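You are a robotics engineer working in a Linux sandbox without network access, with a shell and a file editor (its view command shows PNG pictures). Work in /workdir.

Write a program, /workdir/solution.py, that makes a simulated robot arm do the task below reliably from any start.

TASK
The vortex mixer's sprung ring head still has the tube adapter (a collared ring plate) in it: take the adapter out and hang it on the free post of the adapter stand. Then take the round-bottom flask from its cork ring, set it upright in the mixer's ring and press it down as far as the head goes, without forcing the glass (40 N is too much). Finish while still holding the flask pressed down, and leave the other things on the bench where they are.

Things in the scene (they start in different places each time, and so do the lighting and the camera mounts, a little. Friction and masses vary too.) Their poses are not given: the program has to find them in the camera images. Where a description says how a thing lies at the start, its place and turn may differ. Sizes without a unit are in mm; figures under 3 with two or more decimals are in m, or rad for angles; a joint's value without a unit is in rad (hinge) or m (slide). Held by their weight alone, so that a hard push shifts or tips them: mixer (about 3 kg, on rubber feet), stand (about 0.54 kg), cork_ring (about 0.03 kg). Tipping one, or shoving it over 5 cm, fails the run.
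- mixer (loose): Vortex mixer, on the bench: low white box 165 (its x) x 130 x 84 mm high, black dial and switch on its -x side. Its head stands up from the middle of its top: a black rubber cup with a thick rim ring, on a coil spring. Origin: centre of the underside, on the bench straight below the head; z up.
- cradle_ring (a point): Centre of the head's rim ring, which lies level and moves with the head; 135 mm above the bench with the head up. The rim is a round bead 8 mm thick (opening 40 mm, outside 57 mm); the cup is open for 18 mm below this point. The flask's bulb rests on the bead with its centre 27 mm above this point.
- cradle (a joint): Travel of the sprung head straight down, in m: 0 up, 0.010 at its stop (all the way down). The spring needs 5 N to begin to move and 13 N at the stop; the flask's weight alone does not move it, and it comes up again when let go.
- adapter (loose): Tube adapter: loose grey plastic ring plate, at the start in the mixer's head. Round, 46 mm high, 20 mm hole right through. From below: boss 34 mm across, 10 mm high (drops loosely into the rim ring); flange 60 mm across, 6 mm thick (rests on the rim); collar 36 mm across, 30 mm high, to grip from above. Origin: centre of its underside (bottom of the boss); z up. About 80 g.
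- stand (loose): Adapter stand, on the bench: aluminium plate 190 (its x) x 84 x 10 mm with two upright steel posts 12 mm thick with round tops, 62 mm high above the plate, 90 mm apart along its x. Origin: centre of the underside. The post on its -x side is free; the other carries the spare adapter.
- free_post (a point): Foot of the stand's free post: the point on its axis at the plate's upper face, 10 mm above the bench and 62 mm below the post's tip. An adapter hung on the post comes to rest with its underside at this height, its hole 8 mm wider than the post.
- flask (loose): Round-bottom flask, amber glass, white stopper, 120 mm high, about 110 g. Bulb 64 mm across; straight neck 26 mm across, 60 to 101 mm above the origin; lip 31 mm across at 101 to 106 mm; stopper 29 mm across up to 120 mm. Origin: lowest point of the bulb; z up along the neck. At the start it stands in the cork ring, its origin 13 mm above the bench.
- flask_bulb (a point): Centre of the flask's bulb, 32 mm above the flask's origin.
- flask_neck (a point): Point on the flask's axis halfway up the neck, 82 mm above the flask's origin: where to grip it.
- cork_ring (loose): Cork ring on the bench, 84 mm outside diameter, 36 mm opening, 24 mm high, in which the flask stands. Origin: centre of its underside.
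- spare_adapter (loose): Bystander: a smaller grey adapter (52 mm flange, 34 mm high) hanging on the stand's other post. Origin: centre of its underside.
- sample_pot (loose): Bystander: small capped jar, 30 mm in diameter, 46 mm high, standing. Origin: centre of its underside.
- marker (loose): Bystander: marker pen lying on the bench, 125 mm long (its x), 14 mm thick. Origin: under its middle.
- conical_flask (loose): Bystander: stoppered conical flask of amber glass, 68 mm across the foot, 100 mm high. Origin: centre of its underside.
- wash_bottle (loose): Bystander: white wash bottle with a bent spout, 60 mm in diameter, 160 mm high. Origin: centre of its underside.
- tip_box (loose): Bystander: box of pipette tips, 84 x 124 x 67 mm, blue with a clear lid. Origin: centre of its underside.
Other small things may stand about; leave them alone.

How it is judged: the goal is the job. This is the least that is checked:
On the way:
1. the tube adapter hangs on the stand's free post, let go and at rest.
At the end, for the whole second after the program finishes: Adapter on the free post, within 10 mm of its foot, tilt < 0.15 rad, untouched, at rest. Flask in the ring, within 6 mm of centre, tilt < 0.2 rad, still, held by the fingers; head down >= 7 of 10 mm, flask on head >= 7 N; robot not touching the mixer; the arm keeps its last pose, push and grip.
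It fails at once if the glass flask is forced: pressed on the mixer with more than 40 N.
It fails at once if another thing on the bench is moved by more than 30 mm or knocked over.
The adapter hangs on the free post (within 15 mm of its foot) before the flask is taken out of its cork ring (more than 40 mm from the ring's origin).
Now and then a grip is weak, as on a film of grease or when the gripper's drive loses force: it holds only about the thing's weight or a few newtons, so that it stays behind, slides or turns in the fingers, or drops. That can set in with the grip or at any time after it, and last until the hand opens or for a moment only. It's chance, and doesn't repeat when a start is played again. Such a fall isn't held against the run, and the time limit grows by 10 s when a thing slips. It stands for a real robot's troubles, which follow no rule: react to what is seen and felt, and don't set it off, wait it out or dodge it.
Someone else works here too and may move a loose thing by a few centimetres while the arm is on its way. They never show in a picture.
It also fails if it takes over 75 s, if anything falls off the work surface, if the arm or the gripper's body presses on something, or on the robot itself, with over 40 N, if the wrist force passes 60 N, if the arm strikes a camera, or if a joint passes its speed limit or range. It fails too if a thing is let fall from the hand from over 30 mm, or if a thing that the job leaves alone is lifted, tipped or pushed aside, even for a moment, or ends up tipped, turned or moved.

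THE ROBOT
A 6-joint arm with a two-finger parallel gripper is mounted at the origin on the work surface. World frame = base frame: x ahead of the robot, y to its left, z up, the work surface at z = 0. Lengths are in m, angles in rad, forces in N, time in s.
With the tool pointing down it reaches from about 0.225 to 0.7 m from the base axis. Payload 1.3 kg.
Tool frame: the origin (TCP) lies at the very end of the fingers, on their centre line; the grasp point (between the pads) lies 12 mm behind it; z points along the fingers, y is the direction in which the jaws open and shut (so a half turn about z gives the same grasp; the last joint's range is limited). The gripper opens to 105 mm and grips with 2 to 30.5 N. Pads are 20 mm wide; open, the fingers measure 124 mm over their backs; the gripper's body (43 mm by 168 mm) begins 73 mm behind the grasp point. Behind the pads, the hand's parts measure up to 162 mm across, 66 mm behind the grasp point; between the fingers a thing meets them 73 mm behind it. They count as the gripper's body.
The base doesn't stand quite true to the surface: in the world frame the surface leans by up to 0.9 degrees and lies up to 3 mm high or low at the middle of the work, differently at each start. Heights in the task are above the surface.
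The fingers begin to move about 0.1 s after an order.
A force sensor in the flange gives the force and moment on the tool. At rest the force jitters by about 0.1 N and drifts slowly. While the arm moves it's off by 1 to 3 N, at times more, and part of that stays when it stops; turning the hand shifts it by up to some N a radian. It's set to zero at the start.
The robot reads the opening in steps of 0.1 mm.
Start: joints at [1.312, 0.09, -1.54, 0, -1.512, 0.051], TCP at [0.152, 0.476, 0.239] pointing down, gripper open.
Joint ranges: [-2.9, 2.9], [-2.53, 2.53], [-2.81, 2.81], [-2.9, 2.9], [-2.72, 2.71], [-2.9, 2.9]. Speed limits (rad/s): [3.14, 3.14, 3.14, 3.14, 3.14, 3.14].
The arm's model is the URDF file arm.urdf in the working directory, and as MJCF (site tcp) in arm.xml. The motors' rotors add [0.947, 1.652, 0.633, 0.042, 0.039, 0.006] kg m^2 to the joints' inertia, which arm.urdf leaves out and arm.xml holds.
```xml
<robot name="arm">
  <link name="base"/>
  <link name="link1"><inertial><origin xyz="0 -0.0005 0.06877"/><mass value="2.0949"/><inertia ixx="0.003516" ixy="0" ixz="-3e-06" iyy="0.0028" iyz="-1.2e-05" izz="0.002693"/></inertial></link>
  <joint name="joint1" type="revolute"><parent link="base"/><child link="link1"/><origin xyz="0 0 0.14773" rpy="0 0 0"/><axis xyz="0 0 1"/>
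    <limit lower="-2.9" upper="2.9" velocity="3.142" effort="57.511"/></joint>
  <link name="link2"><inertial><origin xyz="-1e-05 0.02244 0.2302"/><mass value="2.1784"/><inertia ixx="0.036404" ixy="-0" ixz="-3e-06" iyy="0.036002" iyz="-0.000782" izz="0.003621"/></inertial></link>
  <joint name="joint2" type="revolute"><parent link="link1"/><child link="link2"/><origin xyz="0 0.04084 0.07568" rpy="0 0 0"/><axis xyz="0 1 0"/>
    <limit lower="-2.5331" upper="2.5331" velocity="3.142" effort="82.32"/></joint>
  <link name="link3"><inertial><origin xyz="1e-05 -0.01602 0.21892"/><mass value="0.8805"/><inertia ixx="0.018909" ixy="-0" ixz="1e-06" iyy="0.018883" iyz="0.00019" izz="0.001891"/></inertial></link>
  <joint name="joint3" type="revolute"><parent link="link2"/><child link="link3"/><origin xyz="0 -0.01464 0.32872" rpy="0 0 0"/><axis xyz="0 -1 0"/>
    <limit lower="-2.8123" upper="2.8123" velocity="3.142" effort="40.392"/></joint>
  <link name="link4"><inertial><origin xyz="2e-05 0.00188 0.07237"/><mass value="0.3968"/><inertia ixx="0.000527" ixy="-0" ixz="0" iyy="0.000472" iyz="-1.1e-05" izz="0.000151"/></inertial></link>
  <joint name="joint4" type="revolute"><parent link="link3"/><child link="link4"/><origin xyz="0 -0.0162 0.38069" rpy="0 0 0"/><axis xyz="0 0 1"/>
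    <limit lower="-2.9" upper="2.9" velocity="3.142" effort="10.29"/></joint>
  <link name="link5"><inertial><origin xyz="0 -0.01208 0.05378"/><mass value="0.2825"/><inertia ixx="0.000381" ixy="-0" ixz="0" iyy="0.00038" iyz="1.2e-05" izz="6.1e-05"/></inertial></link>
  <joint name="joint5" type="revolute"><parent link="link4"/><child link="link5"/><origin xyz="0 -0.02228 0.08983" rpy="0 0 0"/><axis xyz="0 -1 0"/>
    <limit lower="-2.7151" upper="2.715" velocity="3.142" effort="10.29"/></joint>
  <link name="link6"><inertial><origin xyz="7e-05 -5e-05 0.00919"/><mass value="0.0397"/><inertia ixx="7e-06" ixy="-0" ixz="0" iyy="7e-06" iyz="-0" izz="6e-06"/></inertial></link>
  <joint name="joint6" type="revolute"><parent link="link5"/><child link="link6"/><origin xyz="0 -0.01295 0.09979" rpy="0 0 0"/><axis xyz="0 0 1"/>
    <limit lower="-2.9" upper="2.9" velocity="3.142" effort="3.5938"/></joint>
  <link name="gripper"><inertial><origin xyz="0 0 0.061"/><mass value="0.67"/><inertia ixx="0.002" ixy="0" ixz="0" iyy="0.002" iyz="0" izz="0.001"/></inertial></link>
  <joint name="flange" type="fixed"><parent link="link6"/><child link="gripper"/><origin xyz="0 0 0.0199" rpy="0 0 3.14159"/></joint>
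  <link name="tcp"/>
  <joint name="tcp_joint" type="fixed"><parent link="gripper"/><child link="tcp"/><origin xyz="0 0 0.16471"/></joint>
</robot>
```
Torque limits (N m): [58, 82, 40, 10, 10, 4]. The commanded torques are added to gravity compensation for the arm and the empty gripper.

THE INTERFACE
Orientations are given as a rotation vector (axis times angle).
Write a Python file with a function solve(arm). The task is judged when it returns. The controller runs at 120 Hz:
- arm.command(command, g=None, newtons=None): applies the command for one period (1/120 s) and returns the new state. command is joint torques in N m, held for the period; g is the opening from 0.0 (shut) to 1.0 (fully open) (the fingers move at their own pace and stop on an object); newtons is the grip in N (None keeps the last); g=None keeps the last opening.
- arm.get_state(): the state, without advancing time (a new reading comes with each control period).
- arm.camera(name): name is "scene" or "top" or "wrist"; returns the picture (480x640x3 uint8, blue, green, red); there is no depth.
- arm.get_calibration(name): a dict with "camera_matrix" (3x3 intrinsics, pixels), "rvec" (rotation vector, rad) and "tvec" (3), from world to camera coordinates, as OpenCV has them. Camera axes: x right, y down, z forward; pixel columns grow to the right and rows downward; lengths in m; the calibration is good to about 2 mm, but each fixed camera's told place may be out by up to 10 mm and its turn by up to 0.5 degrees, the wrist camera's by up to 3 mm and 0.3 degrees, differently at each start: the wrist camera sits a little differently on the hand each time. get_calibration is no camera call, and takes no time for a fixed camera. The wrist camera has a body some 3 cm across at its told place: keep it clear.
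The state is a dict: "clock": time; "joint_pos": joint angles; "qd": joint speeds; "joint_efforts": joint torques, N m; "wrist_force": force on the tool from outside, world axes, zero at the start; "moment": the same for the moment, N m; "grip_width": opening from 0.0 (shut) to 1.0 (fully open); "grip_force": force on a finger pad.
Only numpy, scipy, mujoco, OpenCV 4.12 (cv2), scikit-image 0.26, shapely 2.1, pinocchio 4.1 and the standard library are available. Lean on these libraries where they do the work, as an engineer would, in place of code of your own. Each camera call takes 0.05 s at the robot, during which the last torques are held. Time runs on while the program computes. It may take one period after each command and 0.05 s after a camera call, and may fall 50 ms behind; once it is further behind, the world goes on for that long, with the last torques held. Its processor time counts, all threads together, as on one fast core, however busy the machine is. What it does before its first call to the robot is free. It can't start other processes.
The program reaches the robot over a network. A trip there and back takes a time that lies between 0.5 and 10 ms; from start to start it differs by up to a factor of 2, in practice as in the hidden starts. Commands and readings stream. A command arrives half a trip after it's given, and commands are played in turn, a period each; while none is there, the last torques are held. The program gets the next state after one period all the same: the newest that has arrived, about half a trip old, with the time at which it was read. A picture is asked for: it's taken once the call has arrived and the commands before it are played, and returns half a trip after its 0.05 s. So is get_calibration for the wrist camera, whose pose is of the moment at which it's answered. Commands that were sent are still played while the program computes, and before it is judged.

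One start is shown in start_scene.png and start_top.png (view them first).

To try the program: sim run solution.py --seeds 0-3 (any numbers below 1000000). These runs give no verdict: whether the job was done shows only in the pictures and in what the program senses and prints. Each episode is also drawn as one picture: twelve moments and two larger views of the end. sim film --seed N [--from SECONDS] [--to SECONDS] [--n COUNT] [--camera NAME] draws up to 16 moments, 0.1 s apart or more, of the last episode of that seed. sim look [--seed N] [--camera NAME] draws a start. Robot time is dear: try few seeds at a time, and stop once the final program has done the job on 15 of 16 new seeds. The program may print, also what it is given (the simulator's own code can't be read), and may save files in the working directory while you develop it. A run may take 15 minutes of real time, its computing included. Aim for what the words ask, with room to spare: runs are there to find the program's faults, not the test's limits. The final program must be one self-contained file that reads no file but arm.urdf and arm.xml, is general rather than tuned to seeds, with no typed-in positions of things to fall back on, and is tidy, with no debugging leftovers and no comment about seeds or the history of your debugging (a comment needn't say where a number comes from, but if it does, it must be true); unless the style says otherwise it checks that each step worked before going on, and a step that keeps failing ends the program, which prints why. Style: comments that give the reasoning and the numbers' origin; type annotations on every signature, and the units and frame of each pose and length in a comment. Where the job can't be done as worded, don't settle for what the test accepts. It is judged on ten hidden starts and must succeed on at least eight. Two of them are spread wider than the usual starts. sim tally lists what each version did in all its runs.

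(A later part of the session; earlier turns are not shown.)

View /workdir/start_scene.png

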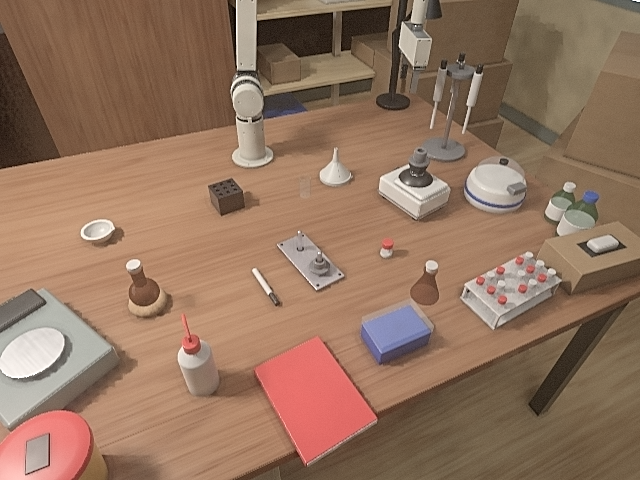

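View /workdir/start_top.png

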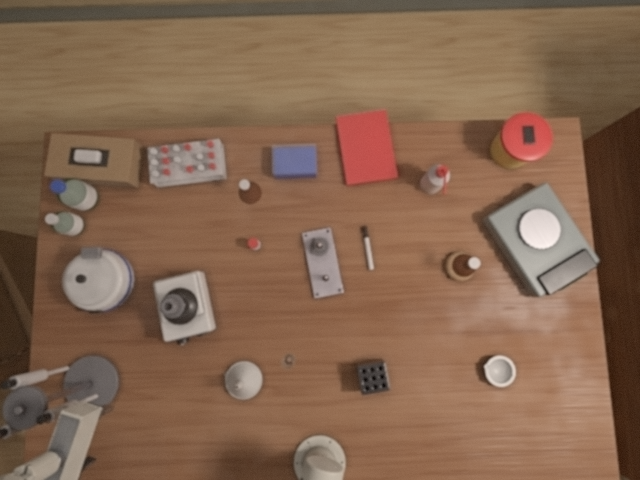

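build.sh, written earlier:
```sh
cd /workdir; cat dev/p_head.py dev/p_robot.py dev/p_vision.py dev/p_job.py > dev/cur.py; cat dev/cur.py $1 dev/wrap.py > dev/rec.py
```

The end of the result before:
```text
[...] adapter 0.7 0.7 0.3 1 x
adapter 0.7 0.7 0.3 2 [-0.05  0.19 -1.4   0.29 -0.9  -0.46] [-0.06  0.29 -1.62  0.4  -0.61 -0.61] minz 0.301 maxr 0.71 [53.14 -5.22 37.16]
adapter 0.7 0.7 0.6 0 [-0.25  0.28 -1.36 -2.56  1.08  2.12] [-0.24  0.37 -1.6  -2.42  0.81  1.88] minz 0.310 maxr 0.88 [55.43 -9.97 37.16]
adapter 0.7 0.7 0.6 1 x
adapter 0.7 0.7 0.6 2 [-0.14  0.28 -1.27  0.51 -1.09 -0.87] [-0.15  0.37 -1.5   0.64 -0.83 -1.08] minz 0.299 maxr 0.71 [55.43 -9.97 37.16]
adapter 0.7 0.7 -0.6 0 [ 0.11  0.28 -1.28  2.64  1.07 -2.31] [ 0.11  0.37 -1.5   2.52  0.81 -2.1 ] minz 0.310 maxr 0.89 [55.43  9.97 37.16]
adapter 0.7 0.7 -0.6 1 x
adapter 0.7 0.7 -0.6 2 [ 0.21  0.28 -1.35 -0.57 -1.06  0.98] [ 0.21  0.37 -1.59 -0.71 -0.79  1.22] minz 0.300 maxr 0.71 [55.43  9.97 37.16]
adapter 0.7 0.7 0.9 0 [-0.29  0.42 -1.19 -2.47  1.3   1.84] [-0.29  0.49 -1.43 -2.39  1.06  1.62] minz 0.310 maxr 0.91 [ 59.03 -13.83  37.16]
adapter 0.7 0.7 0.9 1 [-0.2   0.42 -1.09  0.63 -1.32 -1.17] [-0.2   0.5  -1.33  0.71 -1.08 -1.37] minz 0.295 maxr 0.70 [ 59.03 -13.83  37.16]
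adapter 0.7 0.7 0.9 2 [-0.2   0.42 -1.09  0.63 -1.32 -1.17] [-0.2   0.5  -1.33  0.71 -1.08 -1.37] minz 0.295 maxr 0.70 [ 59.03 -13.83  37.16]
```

```bash
cd /workdir; cat > dev/ed.py <<'E'
def sub(path,a,b):
    s=open(path).read(); assert s.count(a)==1,(path,a,s.count(a)); open(path,'w').write(s.replace(a,b))
def between(path,a,b,new):
    s=open(path).read(); i=s.index(a); j=s.index(b,i) if b else len(s); open(path,'w').write(s[:i]+new+s[j:])
H,Rb,V,J='dev/p_head.py','dev/p_robot.py','dev/p_vision.py','dev/p_job.py'
E
PYTHONPATH=dev python - <<'E'
from ed import *
between(J,"    def swing_to(","    def by_clearance(",'''    def swing_down(self) -> None:
        """From a level hand, rise clear of the mixer and point the hand down again."""
        level = self.robot.goal
        above = at_height(level.p, SWING_HEIGHT)
        self.robot.move(Pose(above, level.R), 0.3)
        self.robot.move(within_reach(hand_down(above, bearing(level.R[:, 1]) + np.pi / 2)))

''')
between(J,"        robot, outward = self.robot","    def take(",'''        # The hand points outwards but well to one side, which keeps the wrist from its
        # singularity and the elbow from folding right up.
        yaws = bearing(self.mixer.p) + np.array([0.8, -0.8])
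        yaw = self.by_clearance(self.mixer.p, yaws, (-0.08, -0.14, -0.22), (0.0, 0.05, 0.09), 0.14)[0]
        self.travel(hand_down(at_height(self.mixer.p, SWING_HEIGHT) - 0.04 * heading(yaw), yaw))
        self.measure_mixer(self.look())
        seat = self.in_ring(item)
        level = hand_for(seat, self.in_hand, yaw)
        self.robot.move(Pose(at_height(level.p, SWING_HEIGHT - 0.03), level.R))
        self.robot.move(level.shifted(0.035 * UP), 0.3)
        self.look()
        self.robot.move(hand_for(seat.shifted(0.02 * UP), self.in_hand, yaw), 0.2)
        self.set_down(seat, yaw)
        self.let_go()
        self.swing_down()

''')
E
cat > /tmp/c.py <<'E'
import sys,pickle; sys.path.insert(0,'dev')
from show import *
R=pickle.load(open('data/r220094904.pkl','rb'))
F={(f['v'][-1],f['shape']):f for f in R['fits']}
for z in (.106,.107,.108,.109,.110):
  for r in (.0135,.0143):
    out=[]
    for i in (12,13,14,15,16,17,18):
        f=F[i,'FLASK']; v=getview(R,i); v.clear=f['clear']; p=Pose(*f['pose'])
        P,px,n,c=match_edges(v,v.camera,Shape(lambda e:[circle(z,r,WARMTH,1)],.5,FLASK.profile),p,5); d=((px-v.project(p.to_parent(P)))*n).sum(1); out.append(np.median(d))
    print(z,r,np.array(out))
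E
sh dev/build.sh; python /tmp/c.py
```

```text
0.106 0.0135 [ nan -3.7  4.1 -4.5 -4.2 -4.7 -4.5]
0.106 0.0143 [-2.6 -3.3  1.7  3.   3.3  3.6  3.7]
0.107 0.0135 [ nan -1.7 -5.  -2.7 -2.3 -3.  -2.5]
0.107 0.0143 [-2.  -4.   3.4 -4.5 -4.9 -5.4 -5. ]
0.108 0.0135 [ nan  0.2 -3.1 -0.9 -0.4 -1.3 -0.6]
0.108 0.0143 [-1.4 -2.4 -5.2 -3.4 -3.  -3.5 -3.5]
0.109 0.0135 [ nan  2.1 -1.2  1.   1.4  0.7  1.4]
0.109 0.0143 [-0.7 -0.7 -3.9 -1.4 -1.1 -1.7 -1.5]
0.11 0.0135 [nan 3.8 0.7 3.2 3.4 3.  3.2]
0.11 0.0143 [-0.1  0.7 -2.   0.5  0.8  0.3  0.3]
numpy/_core/fromnumeric.py:3860: RuntimeWarning: Mean of empty slice.
  return _methods._mean(a, axis=axis, dtype=dtype,
numpy/_core/_methods.py:144: RuntimeWarning: invalid value encountered in scalar divide
  ret = ret.dtype.type(ret / rcount)
```

```bash
cd /workdir; sed -i 's/circle(0.106, 0.0143, WARMTH, +1)/circle(0.110, 0.0143, WARMTH, +1)/; s/flanks(0.108, 0.118/flanks(0.111, 0.119/' dev/p_vision.py; sh dev/build.sh; sim run dev/rec.py --seeds 0-3
```

```text
seed 0: ran (37.58 s, 2.65 s of it while the program computed)
  peaks (forces smoothed over 0.04 s; joint_speed as a share of its limit): {'wrist_N': 19.42, 'joint_speed': 0.54}
  printed:
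    22.5 s, move_flask: the flask has been moved
    Pressed: 20.5 N, 9.0 mm down, 0.3 mm off centre, tilt 0.00 rad.
    36.3 s: adapter hung up, flask held down in the mixer's head.
    saved data/r220724229.pkl
seed 1: ran (30.71 s, 2.11 s of it while the program computed)
  peaks (forces smoothed over 0.04 s; joint_speed as a share of its limit): {'wrist_N': 19.49, 'joint_speed': 0.54}
  printed:
    Pressed: 19.1 N, 9.2 mm down, 0.7 mm off centre, tilt 0.01 rad.
    29.4 s: adapter hung up, flask held down in the mixer's head.
    saved data/r220697764.pkl
seed 2: ran (31.27 s, 1.8 s of it while the program computed)
  peaks (forces smoothed over 0.04 s; joint_speed as a share of its limit): {'wrist_N': 18.99, 'joint_speed': 0.54}
  printed:
    Pressed: 20.7 N, 7.5 mm down, 0.3 mm off centre, tilt 0.00 rad.
    30.0 s: adapter hung up, flask held down in the mixer's head.
    saved data/r220700223.pkl
seed 3: ran (33.27 s, 3.28 s of it while the program computed)
  peaks (forces smoothed over 0.04 s; joint_speed as a share of its limit): {'wrist_N': 18.06, 'joint_speed': 0.54}
  printed:
    Pressed: 20.4 N, 7.5 mm down, 1.5 mm off centre, tilt 0.00 rad.
    32.0 s: adapter hung up, flask held down in the mixer's head.
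    saved data/r220700408.pkl
seed 0 drawn, picture: /workdir/pics/film_9_0.png
seed 1 drawn, picture: /workdir/pics/film_9_1.png
seed 2 drawn, picture: /workdir/pics/film_9_2.png
seed 3 drawn, picture: /workdir/pics/film_9_3.png
4 run
```

```bash
cd /workdir; python dev/show.py data/r220700408.pkl 99 99; echo;  python dev/show.py data/r220724229.pkl 6 21
```

View /tmp/m.png

View /workdir/pics/film_9_3.png

```text
1 t=2.5 MIXER sup 0.45 [436.9 366.9  -6.4] d [ 1.9 -5.1 -6.4] axis [0. 0.] tool [ 34.    0.2 261.5] 
1 t=2.5 MIXER sup 0.91 [436.9 384.9  -5.1] d [-0.5 -1.1 -5.1] axis [0. 0.] tool [ 51.8   2.6 260.2] 
2 t=3.9 MIXER sup 1.00 [436.7 385.6  -5.4] d [-0.3  0.7 -0.3] axis [0. 0.] tool [ 40.4  -0.5 255.3] 
3 t=5.2 MIXER sup 1.00 [437.2 386.2  -5.4] d [ 0.5  0.7 -0.1] axis [0. 0.] tool [ 40.3  -0.5 255. ] 
3 t=5.2 MIXER sup 0.97 [437.5 385.5  -5.4] d [ 0.3 -0.8  0. ] axis [0. 0.] tool [ 40.8   0.1 255. ] [  74.9   -7.7 -143.8]
4 t=6.5 MIXER sup 0.99 [437.5 385.4  -6. ] d [-0.  -0.  -0.6] axis [0. 0.] tool [ 39.8  -0.1 275.6] 
4 t=6.5 ADAPTER sup 0.81 [437.2 386.  127.2] d [-0.3  0.6  4.1] axis [-10.2  -3.6] tool [ 40.   -0.8 142.4] 
4 t=6.5 ADAPTER sup 0.82 [437.  386.  127.7] d [0.1 0.1 0.5] axis [0. 0.] tool [ 39.8  -0.9 141.9] 
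5 t=7.5 ADAPTER sup 0.81 [437.2 385.8 125.1] d [ 0.2 -0.2 -2.6] axis [-14.2 -10.4] tool [ 0.2  0.4 68.6] 
5 t=7.5 ADAPTER sup 0.80 [436.6 385.3 125. ] d [-0.1 -0.2 -0.1] axis [0. 0.] tool [-0.5  0.4 68.7] 
6 t=8.5 ADAPTER sup 0.76 [436.9 385.1 124.9] d [ 0.3 -0.2 -0.1] axis [-9.3 -1.7] tool [ 0.2  0.5 21.3] 
6 t=8.5 ADAPTER sup 0.72 [436.6 385.1 125. ] d [-0.   0.   0.1] axis [0. 0.] tool [-0.1  0.3 21.3] 
7 t=9.4 ADAPTER sup 0.71 [436.8 385.1 143.7] d [ 0.3 -0.4 -0.1] axis [0.7 2.2] tool [-0.1  0.5 21.4] 
7 t=9.4 ADAPTER sup 0.71 [436.8 385.2 143.7] d [-0.  0. -0.] axis [-0.1 -0.3] tool [-0.   0.4 21.4] 
8 t=12.4 ADAPTER sup 0.83 [459.1 -75.1 180.4] d [ 0.3 -0.2  0.4] axis [-0.7  5.5] tool [-0.2  0.8 21. ] 
8 t=12.4 ADAPTER sup 0.88 [459.1 -74.9 180.2] d [ 0.  -0.  -0.1] axis [ 0.4 -0.3] tool [-0.1  0.7 21.1] 
8 t=12.4 STAND sup 1.00 [502.4 -37.3  -4.6] d [-1.6  7.7 -4.6] axis [0. 0.] tool [ 37.6  44.1 206. ] 
9 t=13.3 ADAPTER sup 0.86 [456.9 -40.1  82.9] d [-0.1 -0.2  0.3] axis [1.1 7.5] tool [-0.3  0.7 20.9] 
9 t=13.3 ADAPTER sup 0.82 [456.9 -39.8  82.7] d [-0.  -0.  -0.1] axis [ 1.6 -0.3] tool [-0.1  0.7 21. ] 
9 t=13.3 STAND sup 1.00 [502.8 -37.   -4.5] d [0.4 0.3 0.1] axis [0. 0.] tool [  2.7  46.8 108.2] 
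10 t=15.3 ADAPTER sup 0.72 [457.9 -39.5   5.1] d [-0.2  0.1  0.6] axis [0.7 3.2] tool [ 0.   0.5 20.4] 
10 t=15.3 ADAPTER sup 0.72 [457.9 -39.4   5. ] d [-0.  -0.1 -0.1] axis [-0.2 -0.2] tool [ 0.1  0.5 20.5] 
10 t=15.3 STAND sup 1.00 [503.2 -36.9  -4.8] d [ 0.3  0.1 -0.3] axis [0. 0.] tool [ 2.5 45.8 30.3] 
11 t=16.7 STAND sup 1.00 [503.  -37.   -4.7] d [-0.2 -0.1  0.1] axis [0. 0.] tool [  2.4  45.4 119.9] 
11 t=16.7 ADAPTER sup 0.83 [458.  -39.1   4.7] d [-0.1  0.4 -0.6] axis [-10.8  -7.1] tool [  0.4   0.4 110.5] 
11 t=16.7 ADAPTER sup 0.82 [457.6 -39.3   4.9] d [-0.1  0.   0.2] axis [0. 0.] tool [  0.2  -0.  110.3] 
12 t=19.8 FLASK sup 0.97 [ 473.1 -395.8    5.1] d [-1.9  1.2 -7.9] axis [-11.5  -7.8] tool [ 39.5  -3.7 227.9] 
12 t=19.8 FLASK sup 0.88 [ 472.4 -396.2    4.7] d [-0.4 -0.2 -0.4] axis [0. 0.] tool [ 39.2  -2.9 228.3] 
13 t=20.7 FLASK sup 0.99 [ 472.9 -395.7    4.6] d [ 0.5  0.5 -0.1] axis [-17.9  -2.5] tool [  0.   -0.9 140.1] 
13 t=20.7 FLASK sup 0.73 [ 470.8 -395.8    4.1] d [-1.5  0.  -0.5] axis [0. 0.] tool [ -0.9   1.  140.6] 
14 t=22.1 FLASK sup 0.80 [ 472.8 -396.     5.8] d [ 2.  -0.2  1.7] axis [-17.9  -4.5] tool [ 1.2 -1.5 68.5] 
14 t=22.1 FLASK sup 0.62 [ 472.1 -396.8    7.7] d [-0.2 -0.7  1.9] axis [0. 0.] tool [ 1.6 -0.5 66.5] 
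14 t=22.1 FLASK sup 0.80 [ 472.8 -396.     5.8] d [ 2.  -0.2  1.7] axis [-17.9  -4.5] tool [ 1.2 -1.5 68.5] 
14 t=22.1 FLASK sup 0.54 [ 488.1 -410.9    8.8] d [ 1.  -0.1  3.8] axis [-178.4  161.2] tool [21.5 -8.3 65.4] 
14 t=22.1 FLASK sup 0.60 [ 488.6 -394.    10.7] d [-0.3  1.8  1.9] axis [-509.2  -70.2] tool [  6.7 -16.5  63.5] 
14 t=22.1 FLASK sup 0.78 [ 484.6 -407.6   10.9] d [ 0.6 -0.   2.1] axis [-384.   356.2] tool [17.  -6.7 63.3] 
14 t=22.1 FLASK sup 0.70 [ 473.4 -412.7   10.8] d [ 1.2 -0.2  2. ] axis [-32.4 513.6] tool [16.3  5.7 63.4] 
15 t=23.5 FLASK sup 0.78 [ 472.6 -396.5   25.2] d [1.  0.2 0.6] axis [-8.4  6.2] tool [ 1.5 -1.  67.9] 
15 t=23.5 FLASK sup 0.75 [ 472.4 -396.5   25.7] d [ 0.  -0.1  0.5] axis [-2.1  3.8] tool [ 1.4 -0.9 67.4] 
16 t=27.0 FLASK sup 0.69 [415.2 366.  179.4] d [ 0.2  0.4 -0.6] axis [-1.7 -8.8] tool [ 1.9 -1.1 67.9] 
16 t=27.0 FLASK sup 0.68 [415.2 365.7 180.3] d [0.  0.  0.8] axis [-0.2  0.2] tool [ 1.7 -0.9 67.1] 
16 t=27.0 FLASK sup 0.69 [415.2 366.  179.4] d [ 0.2  0.4 -0.6] axis [-1.7 -8.8] tool [ 1.9 -1.1 67.9] 
16 t=27.0 FLASK sup 0.71 [415.2 365.9 179.1] d [1.6 1.7 5.1] axis [-3.9 -8.9] tool [ 1.8 -1.  68.2] 
16 t=27.0 FLASK sup 0.68 [414.2 364.8 178.1] d [ 0.6  2.1 10.1] axis [24.  21.8] tool [ 0.4 -0.8 69.3] 
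16 t=27.0 FLASK sup 0.71 [415.2 366.  180. ] d [-1.  -0.8 -6. ] axis [ 0.1 -7.1] tool [ 1.9 -1.  67.3] 
16 t=27.0 FLASK sup 0.60 [412.9 363.9 180.1] d [ 0.6  0.3 -6.3] axis [70. 60.] tool [-1.2 -1.  67.3] 
16 t=27.0 MIXER sup 1.00 [437.6 385.3  -6.7] d [ 0.1 -0.1 -0.7] axis [0. 0.] tool [ 32.3  -0.8 253.9] 
17 t=28.0 FLASK sup 0.67 [437.8 385.7 142.4] d [ 0.2  0.4 -0.8] axis [ -3.3 -10.3] tool [ 2.1 -1.1 67.9] 
17 t=28.0 FLASK sup 0.64 [437.7 385.5 143.5] d [0.  0.1 1.1] axis [-0.3  0.1] tool [ 1.9 -0.9 66.8] 
17 t=28.0 FLASK sup 0.43 [461.8 403.2 118.4] d [-0.1  0.6 -5.8] axis [-245.6 -218.8] tool [31.7  1.6 91.7] 
17 t=28.0 FLASK sup 0.37 [461.7 403.3 117.9] d [-1.5 -0.3 -0.5] axis [-220.6 -192. ] tool [31.8  1.5 92.2] 
17 t=28.0 FLASK sup 0.52 [460.7 408.3 137.1] d [-1.2  1.4  7.2] axis [-183.3 -159.1] tool [34.3 -3.  73. ] 
17 t=28.0 FLASK sup 0.53 [462.4 410.2 143.2] d [2.  4.4 1.8] axis [-233.8 -205.1] tool [36.7 -3.3 66.9] 
17 t=28.0 FLASK sup 0.34 [459.3 406.3 141.4] d [1.5 1.9 5.7] axis [-210.1 -181.3] tool [31.8 -2.4 68.8] 
17 t=28.0 MIXER sup 1.00 [437.3 385.2  -4.8] d [-0.3 -0.2  1.9] axis [0. 0.] tool [  2.  -1. 215.] 
18 t=31.4 FLASK sup 0.64 [437.8 385.6 116.7] d [ 1.6  1.4 -1. ] axis [-14.9 -19.1] tool [ 4.  -1.  67.8] 
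18 t=31.4 FLASK sup 0.61 [437.2 385.  115.8] d [-0.   0.  -0.9] axis [3.  3.1] tool [ 3.2 -0.8 68.7] 
18 t=31.4 FLASK sup 0.37 [461.2 400.7 103.2] d [-0.6 -0.7  4.5] axis [-206.  -171.8] tool [31.7  3.1 81. ] 
18 t=31.4 FLASK sup 0.40 [462.2 402.3 107.1] d [1.7 2.1 2.7] axis [-241.8 -209.5] tool [33.5  2.5 77.2] 
18 t=31.4 FLASK sup 0.47 [462.  403.1 110.5] d [2.9 2.6 0.3] axis [-247.5 -218.3] tool [33.8  1.8 73.8] 
18 t=31.4 FLASK sup 0.64 [437.8 385.6 116.7] d [ 1.6  1.4 -1. ] axis [-14.9 -19.1] tool [ 4.  -1.  67.8] 
18 t=31.4 FLASK sup 0.56 [438.4 385.5 111.2] d [-3.2 -3.1  4.6] axis [-40.4 -39.7] tool [ 4.5 -0.4 73.3] 
18 t=31.4 MIXER sup 1.00 [437.5 385.2  -4.3] d [0.2 0.1 0.5] axis [0. 0.] tool [  4.7  -0.9 188.8] 

1 t=3.6 MIXER sup 1.00 [ 420.9 -318.6   -1.9] d [-8.1 -3.6 -1.9] axis [0. 0.] tool [ 30.7  -0.3 256.9] 
2 t=4.9 MIXER sup 1.00 [ 421.5 -316.6   -2. ] d [ 0.7  2.  -0.1] axis [0. 0.] tool [ 39.4  -1.7 255.1] 
3 t=6.2 MIXER sup 1.00 [ 423.5 -316.1   -2. ] d [1.9 0.6 0. ] axis [0. 0.] tool [ 39.3  -1.6 255. ] 
3 t=6.2 MIXER sup 1.00 [ 423.  -318.2   -2. ] d [-0.5 -2.1 -0. ] axis [0. 0.] tool [ 41.4  -1.2 255.1] [  76.2   -8.  -143.8]
4 t=7.5 MIXER sup 1.00 [ 423.  -318.1   -2.4] d [-0.   0.1 -0.4] axis [0. 0.] tool [ 39.8  -0.2 275.4] 
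4 t=7.5 ADAPTER sup 0.96 [ 423.  -318.2  129.3] d [ 0.  -0.1  2.8] axis [-14.6   6. ] tool [ 39.9  -0.1 143.7] 
4 t=7.5 ADAPTER sup 0.88 [ 422.8 -318.1  129.6] d [ 0.2 -0.1  0.2] axis [0. 0.] tool [ 39.7  -0.1 143.4] 
5 t=8.4 ADAPTER sup 0.84 [ 422.1 -318.2  127.2] d [-0.7 -0.1 -2.3] axis [-10.1   2. ] tool [-0.4  0.6 68.5] 
5 t=8.4 ADAPTER sup 0.82 [ 421.8 -318.1  127.4] d [-0.  -0.   0.2] axis [0. 0.] tool [-0.7  0.7 68.4] 
6 t=9.4 ADAPTER sup 0.81 [ 421.3 -318.   127.7] d [-0.6  0.1  0.3] axis [ 4.4 -5.9] tool [-0.4  0.4 21. ] 
6 t=9.4 ADAPTER sup 0.78 [ 421.3 -318.1  127.4] d [-0.1  0.1 -0.3] axis [0. 0.] tool [-0.3  0.5 21.3] 
7 t=10.2 ADAPTER sup 0.79 [ 421.1 -318.7  146.8] d [-0.6 -0.8  0.5] axis [ 5.9 -4.2] tool [-0.4  1.  20.8] 
7 t=10.2 ADAPTER sup 0.78 [ 421.2 -318.7  146.5] d [-0.1  0.1 -0.3] axis [-0.3  0.1] tool [-0.2  1.  21. ] 
8 t=13.0 ADAPTER sup 0.80 [ 536.3 -105.3  180.2] d [-0.2 -0.5  0.2] axis [ 4.9 25.8] tool [-0.7  0.9 20.8] 
8 t=13.0 ADAPTER sup 0.78 [ 536.4 -105.   178.8] d [-0.  -0.5 -1.4] axis [-0.2 -0.2] tool [-0.4  1.  22.2] 
8 t=13.0 STAND sup 1.00 [578.7 -83.8  -0.4] d [-6.3 -2.8 -0.4] axis [0. 0.] tool [ 26.2  40.1 201.5] 
9 t=13.9 ADAPTER sup 0.82 [534.2 -77.   88.5] d [-0.  -0.5  1.6] axis [ 3.8 31.2] tool [-0.9  1.  20.6] 
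9 t=13.9 ADAPTER sup 0.71 [534.3 -74.8  89.6] d [0.  1.2 1.2] axis [ 0.1 -0.3] tool [ 1.3  0.9 19.4] 
9 t=13.9 STAND sup 1.00 [579.3 -84.1  -0.9] d [ 0.6 -0.2 -0.5] axis [0. 0.] tool [ -2.1  46.7 110. ] 
10 t=15.9 ADAPTER sup 0.72 [534.8 -78.7  10.2] d [-0.  -2.2  1.1] axis [ 2.9 15.6] tool [-0.9  1.2 18.3] 
10 t=15.9 ADAPTER sup 0.73 [534.8 -78.6   9.3] d [-0.1 -0.4 -0.9] axis [ 1.2 -0.3] tool [-0.8  1.1 19.3] 
10 t=15.9 STAND sup 0.99 [579.2 -84.1  -0.9] d [-0.1 -0.   0. ] axis [0. 0.] tool [-0.4 45.9 29.4] 
11 t=17.4 STAND sup 1.00 [579.3 -84.1  -0.8] d [0.1 0.  0.1] axis [0. 0.] tool [ -0.3  45.7 119.4] 
11 t=17.4 ADAPTER sup 0.81 [534.6 -76.7  11.2] d [-0.3  0.   2. ] axis [ -0.4 -12.2] tool [  1.1   0.4 107.4] 
11 t=17.4 ADAPTER sup 0.82 [534.6 -77.1  11.4] d [ 0.  -0.   0.3] axis [0. 0.] tool [  0.7   0.5 107.2] 
12 t=20.3 FLASK sup 0.91 [540.9 391.3  16.1] d [-1.1 -1.7  3.1] axis [ 5.7 -8.2] tool [ 29.9  -5.  216.9] 
12 t=20.3 FLASK sup 0.96 [541.5 390.7  17.3] d [ 0.4 -0.3  1.2] axis [0. 0.] tool [ 30.   -4.2 215.8] 
13 t=21.2 FLASK sup 0.90 [541.  390.9  15.7] d [-0.5  0.2 -1.6] axis [  0.2 -13.3] tool [ -0.1  -0.5 141.6] 
13 t=21.2 FLASK sup 0.85 [541.2 390.2  16.6] d [ 0.2 -0.3  1. ] axis [0. 0.] tool [ -0.3   0.1 140.7] 
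14 t=22.4 FLASK sup 0.74 [541.5 390.9  17.5] d [0.3 0.7 0.9] axis [ -2.1 -16.3] tool [ 0.8 -0.3 69.3] 
14 t=22.4 FLASK sup 0.68 [541.5 390.3  17.7] d [ 0.  -0.1  0.2] axis [0. 0.] tool [ 0.4  0.2 69.2] 
14 t=22.4 FLASK sup 0.74 [541.5 390.9  17.5] d [0.3 0.7 0.9] axis [ -2.1 -16.3] tool [ 0.8 -0.3 69.3] 
14 t=22.4 FLASK sup 0.60 [545.5 393.5  17.9] d [-1.3 -2.3  0.3] axis [-126.6  -97.1] tool [ 5.5 -0.1 68.9] 
14 t=22.4 FLASK sup 0.66 [530.4 401.6  21.6] d [ 1.1 -1.8  0.3] axis [ 343.1 -350.7] tool [ -2.  -15.4  65.2] 
14 t=22.4 FLASK sup 0.75 [552.7 402.4  22. ] d [-0.3  0.4  0.7] axis [-351.  -374.3] tool [16.5 -3.  64.8] 
14 t=22.4 FLASK sup 0.65 [541.8 407.2  22.3] d [0.6 0.3 0.9] axis [ -10.9 -525.3] tool [ 10.5 -13.3  64.6] 
15 t=24.3 FLASK sup 0.98 [541.  391.4  16.5] d [-1.  -1.6  3.5] axis [ 4.8 -7.4] tool [ 38.5   0.6 216.6] 
15 t=24.3 FLASK sup 0.98 [541.5 390.8  17.4] d [ 0.4 -0.3  0.9] axis [0. 0.] tool [ 38.6   1.3 215.7] 
16 t=25.1 FLASK sup 0.93 [540.9 390.9  15.6] d [-0.6  0.  -1.8] axis [  0.1 -12.5] tool [ -0.2  -0.2 141.8] 
16 t=25.1 FLASK sup 0.83 [541.1 390.3  16.7] d [ 0.2 -0.2  1.1] axis [0. 0.] tool [ -0.4   0.4 140.7] 
17 t=26.4 FLASK sup 0.73 [541.4 391.   17.5] d [0.3 0.6 0.8] axis [ -0.7 -16.6] tool [ 0.7 -0.2 69.4] 
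17 t=26.4 FLASK sup 0.68 [541.5 390.3  17.8] d [ 0.1 -0.1  0.3] axis [0. 0.] tool [ 0.4  0.4 69.1] 
17 t=26.4 FLASK sup 0.73 [541.4 391.   17.5] d [0.3 0.6 0.8] axis [ -0.7 -16.6] tool [ 0.7 -0.2 69.4] 
17 t=26.4 FLASK sup 0.55 [543.4 393.   17.7] d [-3.3 -2.9  0. ] axis [-62.4 -78.9] tool [ 3.5 -0.6 69.2] 
17 t=26.4 FLASK sup 0.62 [529.9 401.   21.8] d [ 0.6 -2.5  0.3] axis [ 359.7 -331.5] tool [ -2.8 -15.1  65.2] 
17 t=26.4 FLASK sup 0.65 [541.5 407.2  22.3] d [0.3 0.2 0.9] axis [  -1.6 -524.9] tool [ 10.2 -13.4  64.6] 
17 t=26.4 FLASK sup 0.47 [541.2 398.   18.4] d [ 0.  -0.2  0.7] axis [   7.6 -237.9] tool [ 4.6 -6.1 68.5] 
18 t=27.7 FLASK sup 0.78 [541.7 390.8  36.6] d [0.3 0.  0. ] axis [-3.4 -8.6] tool [ 0.6  0.2 69. ] 
18 t=27.7 FLASK sup 0.77 [541.7 390.6  37.4] d [0.1 0.1 0.8] axis [-0.3 -0.3] tool [ 0.5  0.3 68.2] 
19 t=31.9 FLASK sup 0.81 [ 399.2 -300.1  178.2] d [ 0.2  0.  -1.8] axis [-14.2   3.5] tool [ 0.6  0.2 70. ] 
19 t=31.9 FLASK sup 0.71 [ 399.  -300.   180.2] d [0.2 0.  2. ] axis [-0.3  0.1] tool [ 0.3  0.2 68.1] 
19 t=31.9 FLASK sup 0.81 [ 399.2 -300.1  178.2] d [ 0.2  0.  -1.8] axis [-14.2   3.5] tool [ 0.6  0.2 70. ] 
19 t=31.9 FLASK sup 0.84 [ 399.2 -300.2  177.1] d [ 2.8 -1.4  3.1] axis [-17.9   7.3] tool [ 0.6  0.3 71.1] 
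19 t=31.9 FLASK sup 0.72 [ 398.  -299.5  175.6] d [ 1.8 -0.8  7.6] axis [10.5 -9.8] tool [-0.7  0.4 72.6] 
19 t=31.9 FLASK sup 0.65 [ 390.2 -294.5  188. ] d [0.8 0.2 1.6] axis [ 98.  -72.2] tool [-10.    1.2  60.2] 
19 t=31.9 FLASK sup 0.70 [ 401.6 -302.6  190.9] d [ 1.3 -2.5 -1.1] axis [-20.3  10. ] tool [ 4.   0.8 57.3] 
19 t=31.9 MIXER sup 1.00 [ 422.9 -318.3   -2.3] d [-0.1 -0.1  0.1] axis [0. 0.] tool [ 30.4   0.4 250.6] 
20 t=32.9 FLASK sup 0.82 [ 423.9 -318.5  148. ] d [ 0.7 -0.3  0.5] axis [-5.9  0.7] tool [ 1.3  0.1 70.6] 
20 t=32.9 FLASK sup 0.80 [ 423.6 -318.5  148.5] d [-0.1 -0.   0.6] axis [-0.6  0.4] tool [ 1.1  0.2 70.1] 
20 t=32.9 MIXER sup 1.00 [ 422.6 -318.3   -1.9] d [-0.3 -0.   0.4] axis [0. 0.] tool [  2.9  -0.  220.5] 
21 t=35.9 FLASK sup 0.85 [ 422.5 -318.1  118.3] d [-0.8  1.1 -0.8] axis [ 0.4 -6.4] tool [-0.1 -0.2 70.9] 
21 t=35.9 FLASK sup 0.73 [ 422.5 -318.4  117.9] d [-0.1  0.  -0.4] axis [-1.7  2.4] tool [ 0.1 -0.  71.2] 
21 t=35.9 MIXER sup 1.00 [ 422.6 -318.5   -1.8] d [-0.  -0.2  0.2] axis [0. 0.] tool [  2.1  -0.6 190.9]
```

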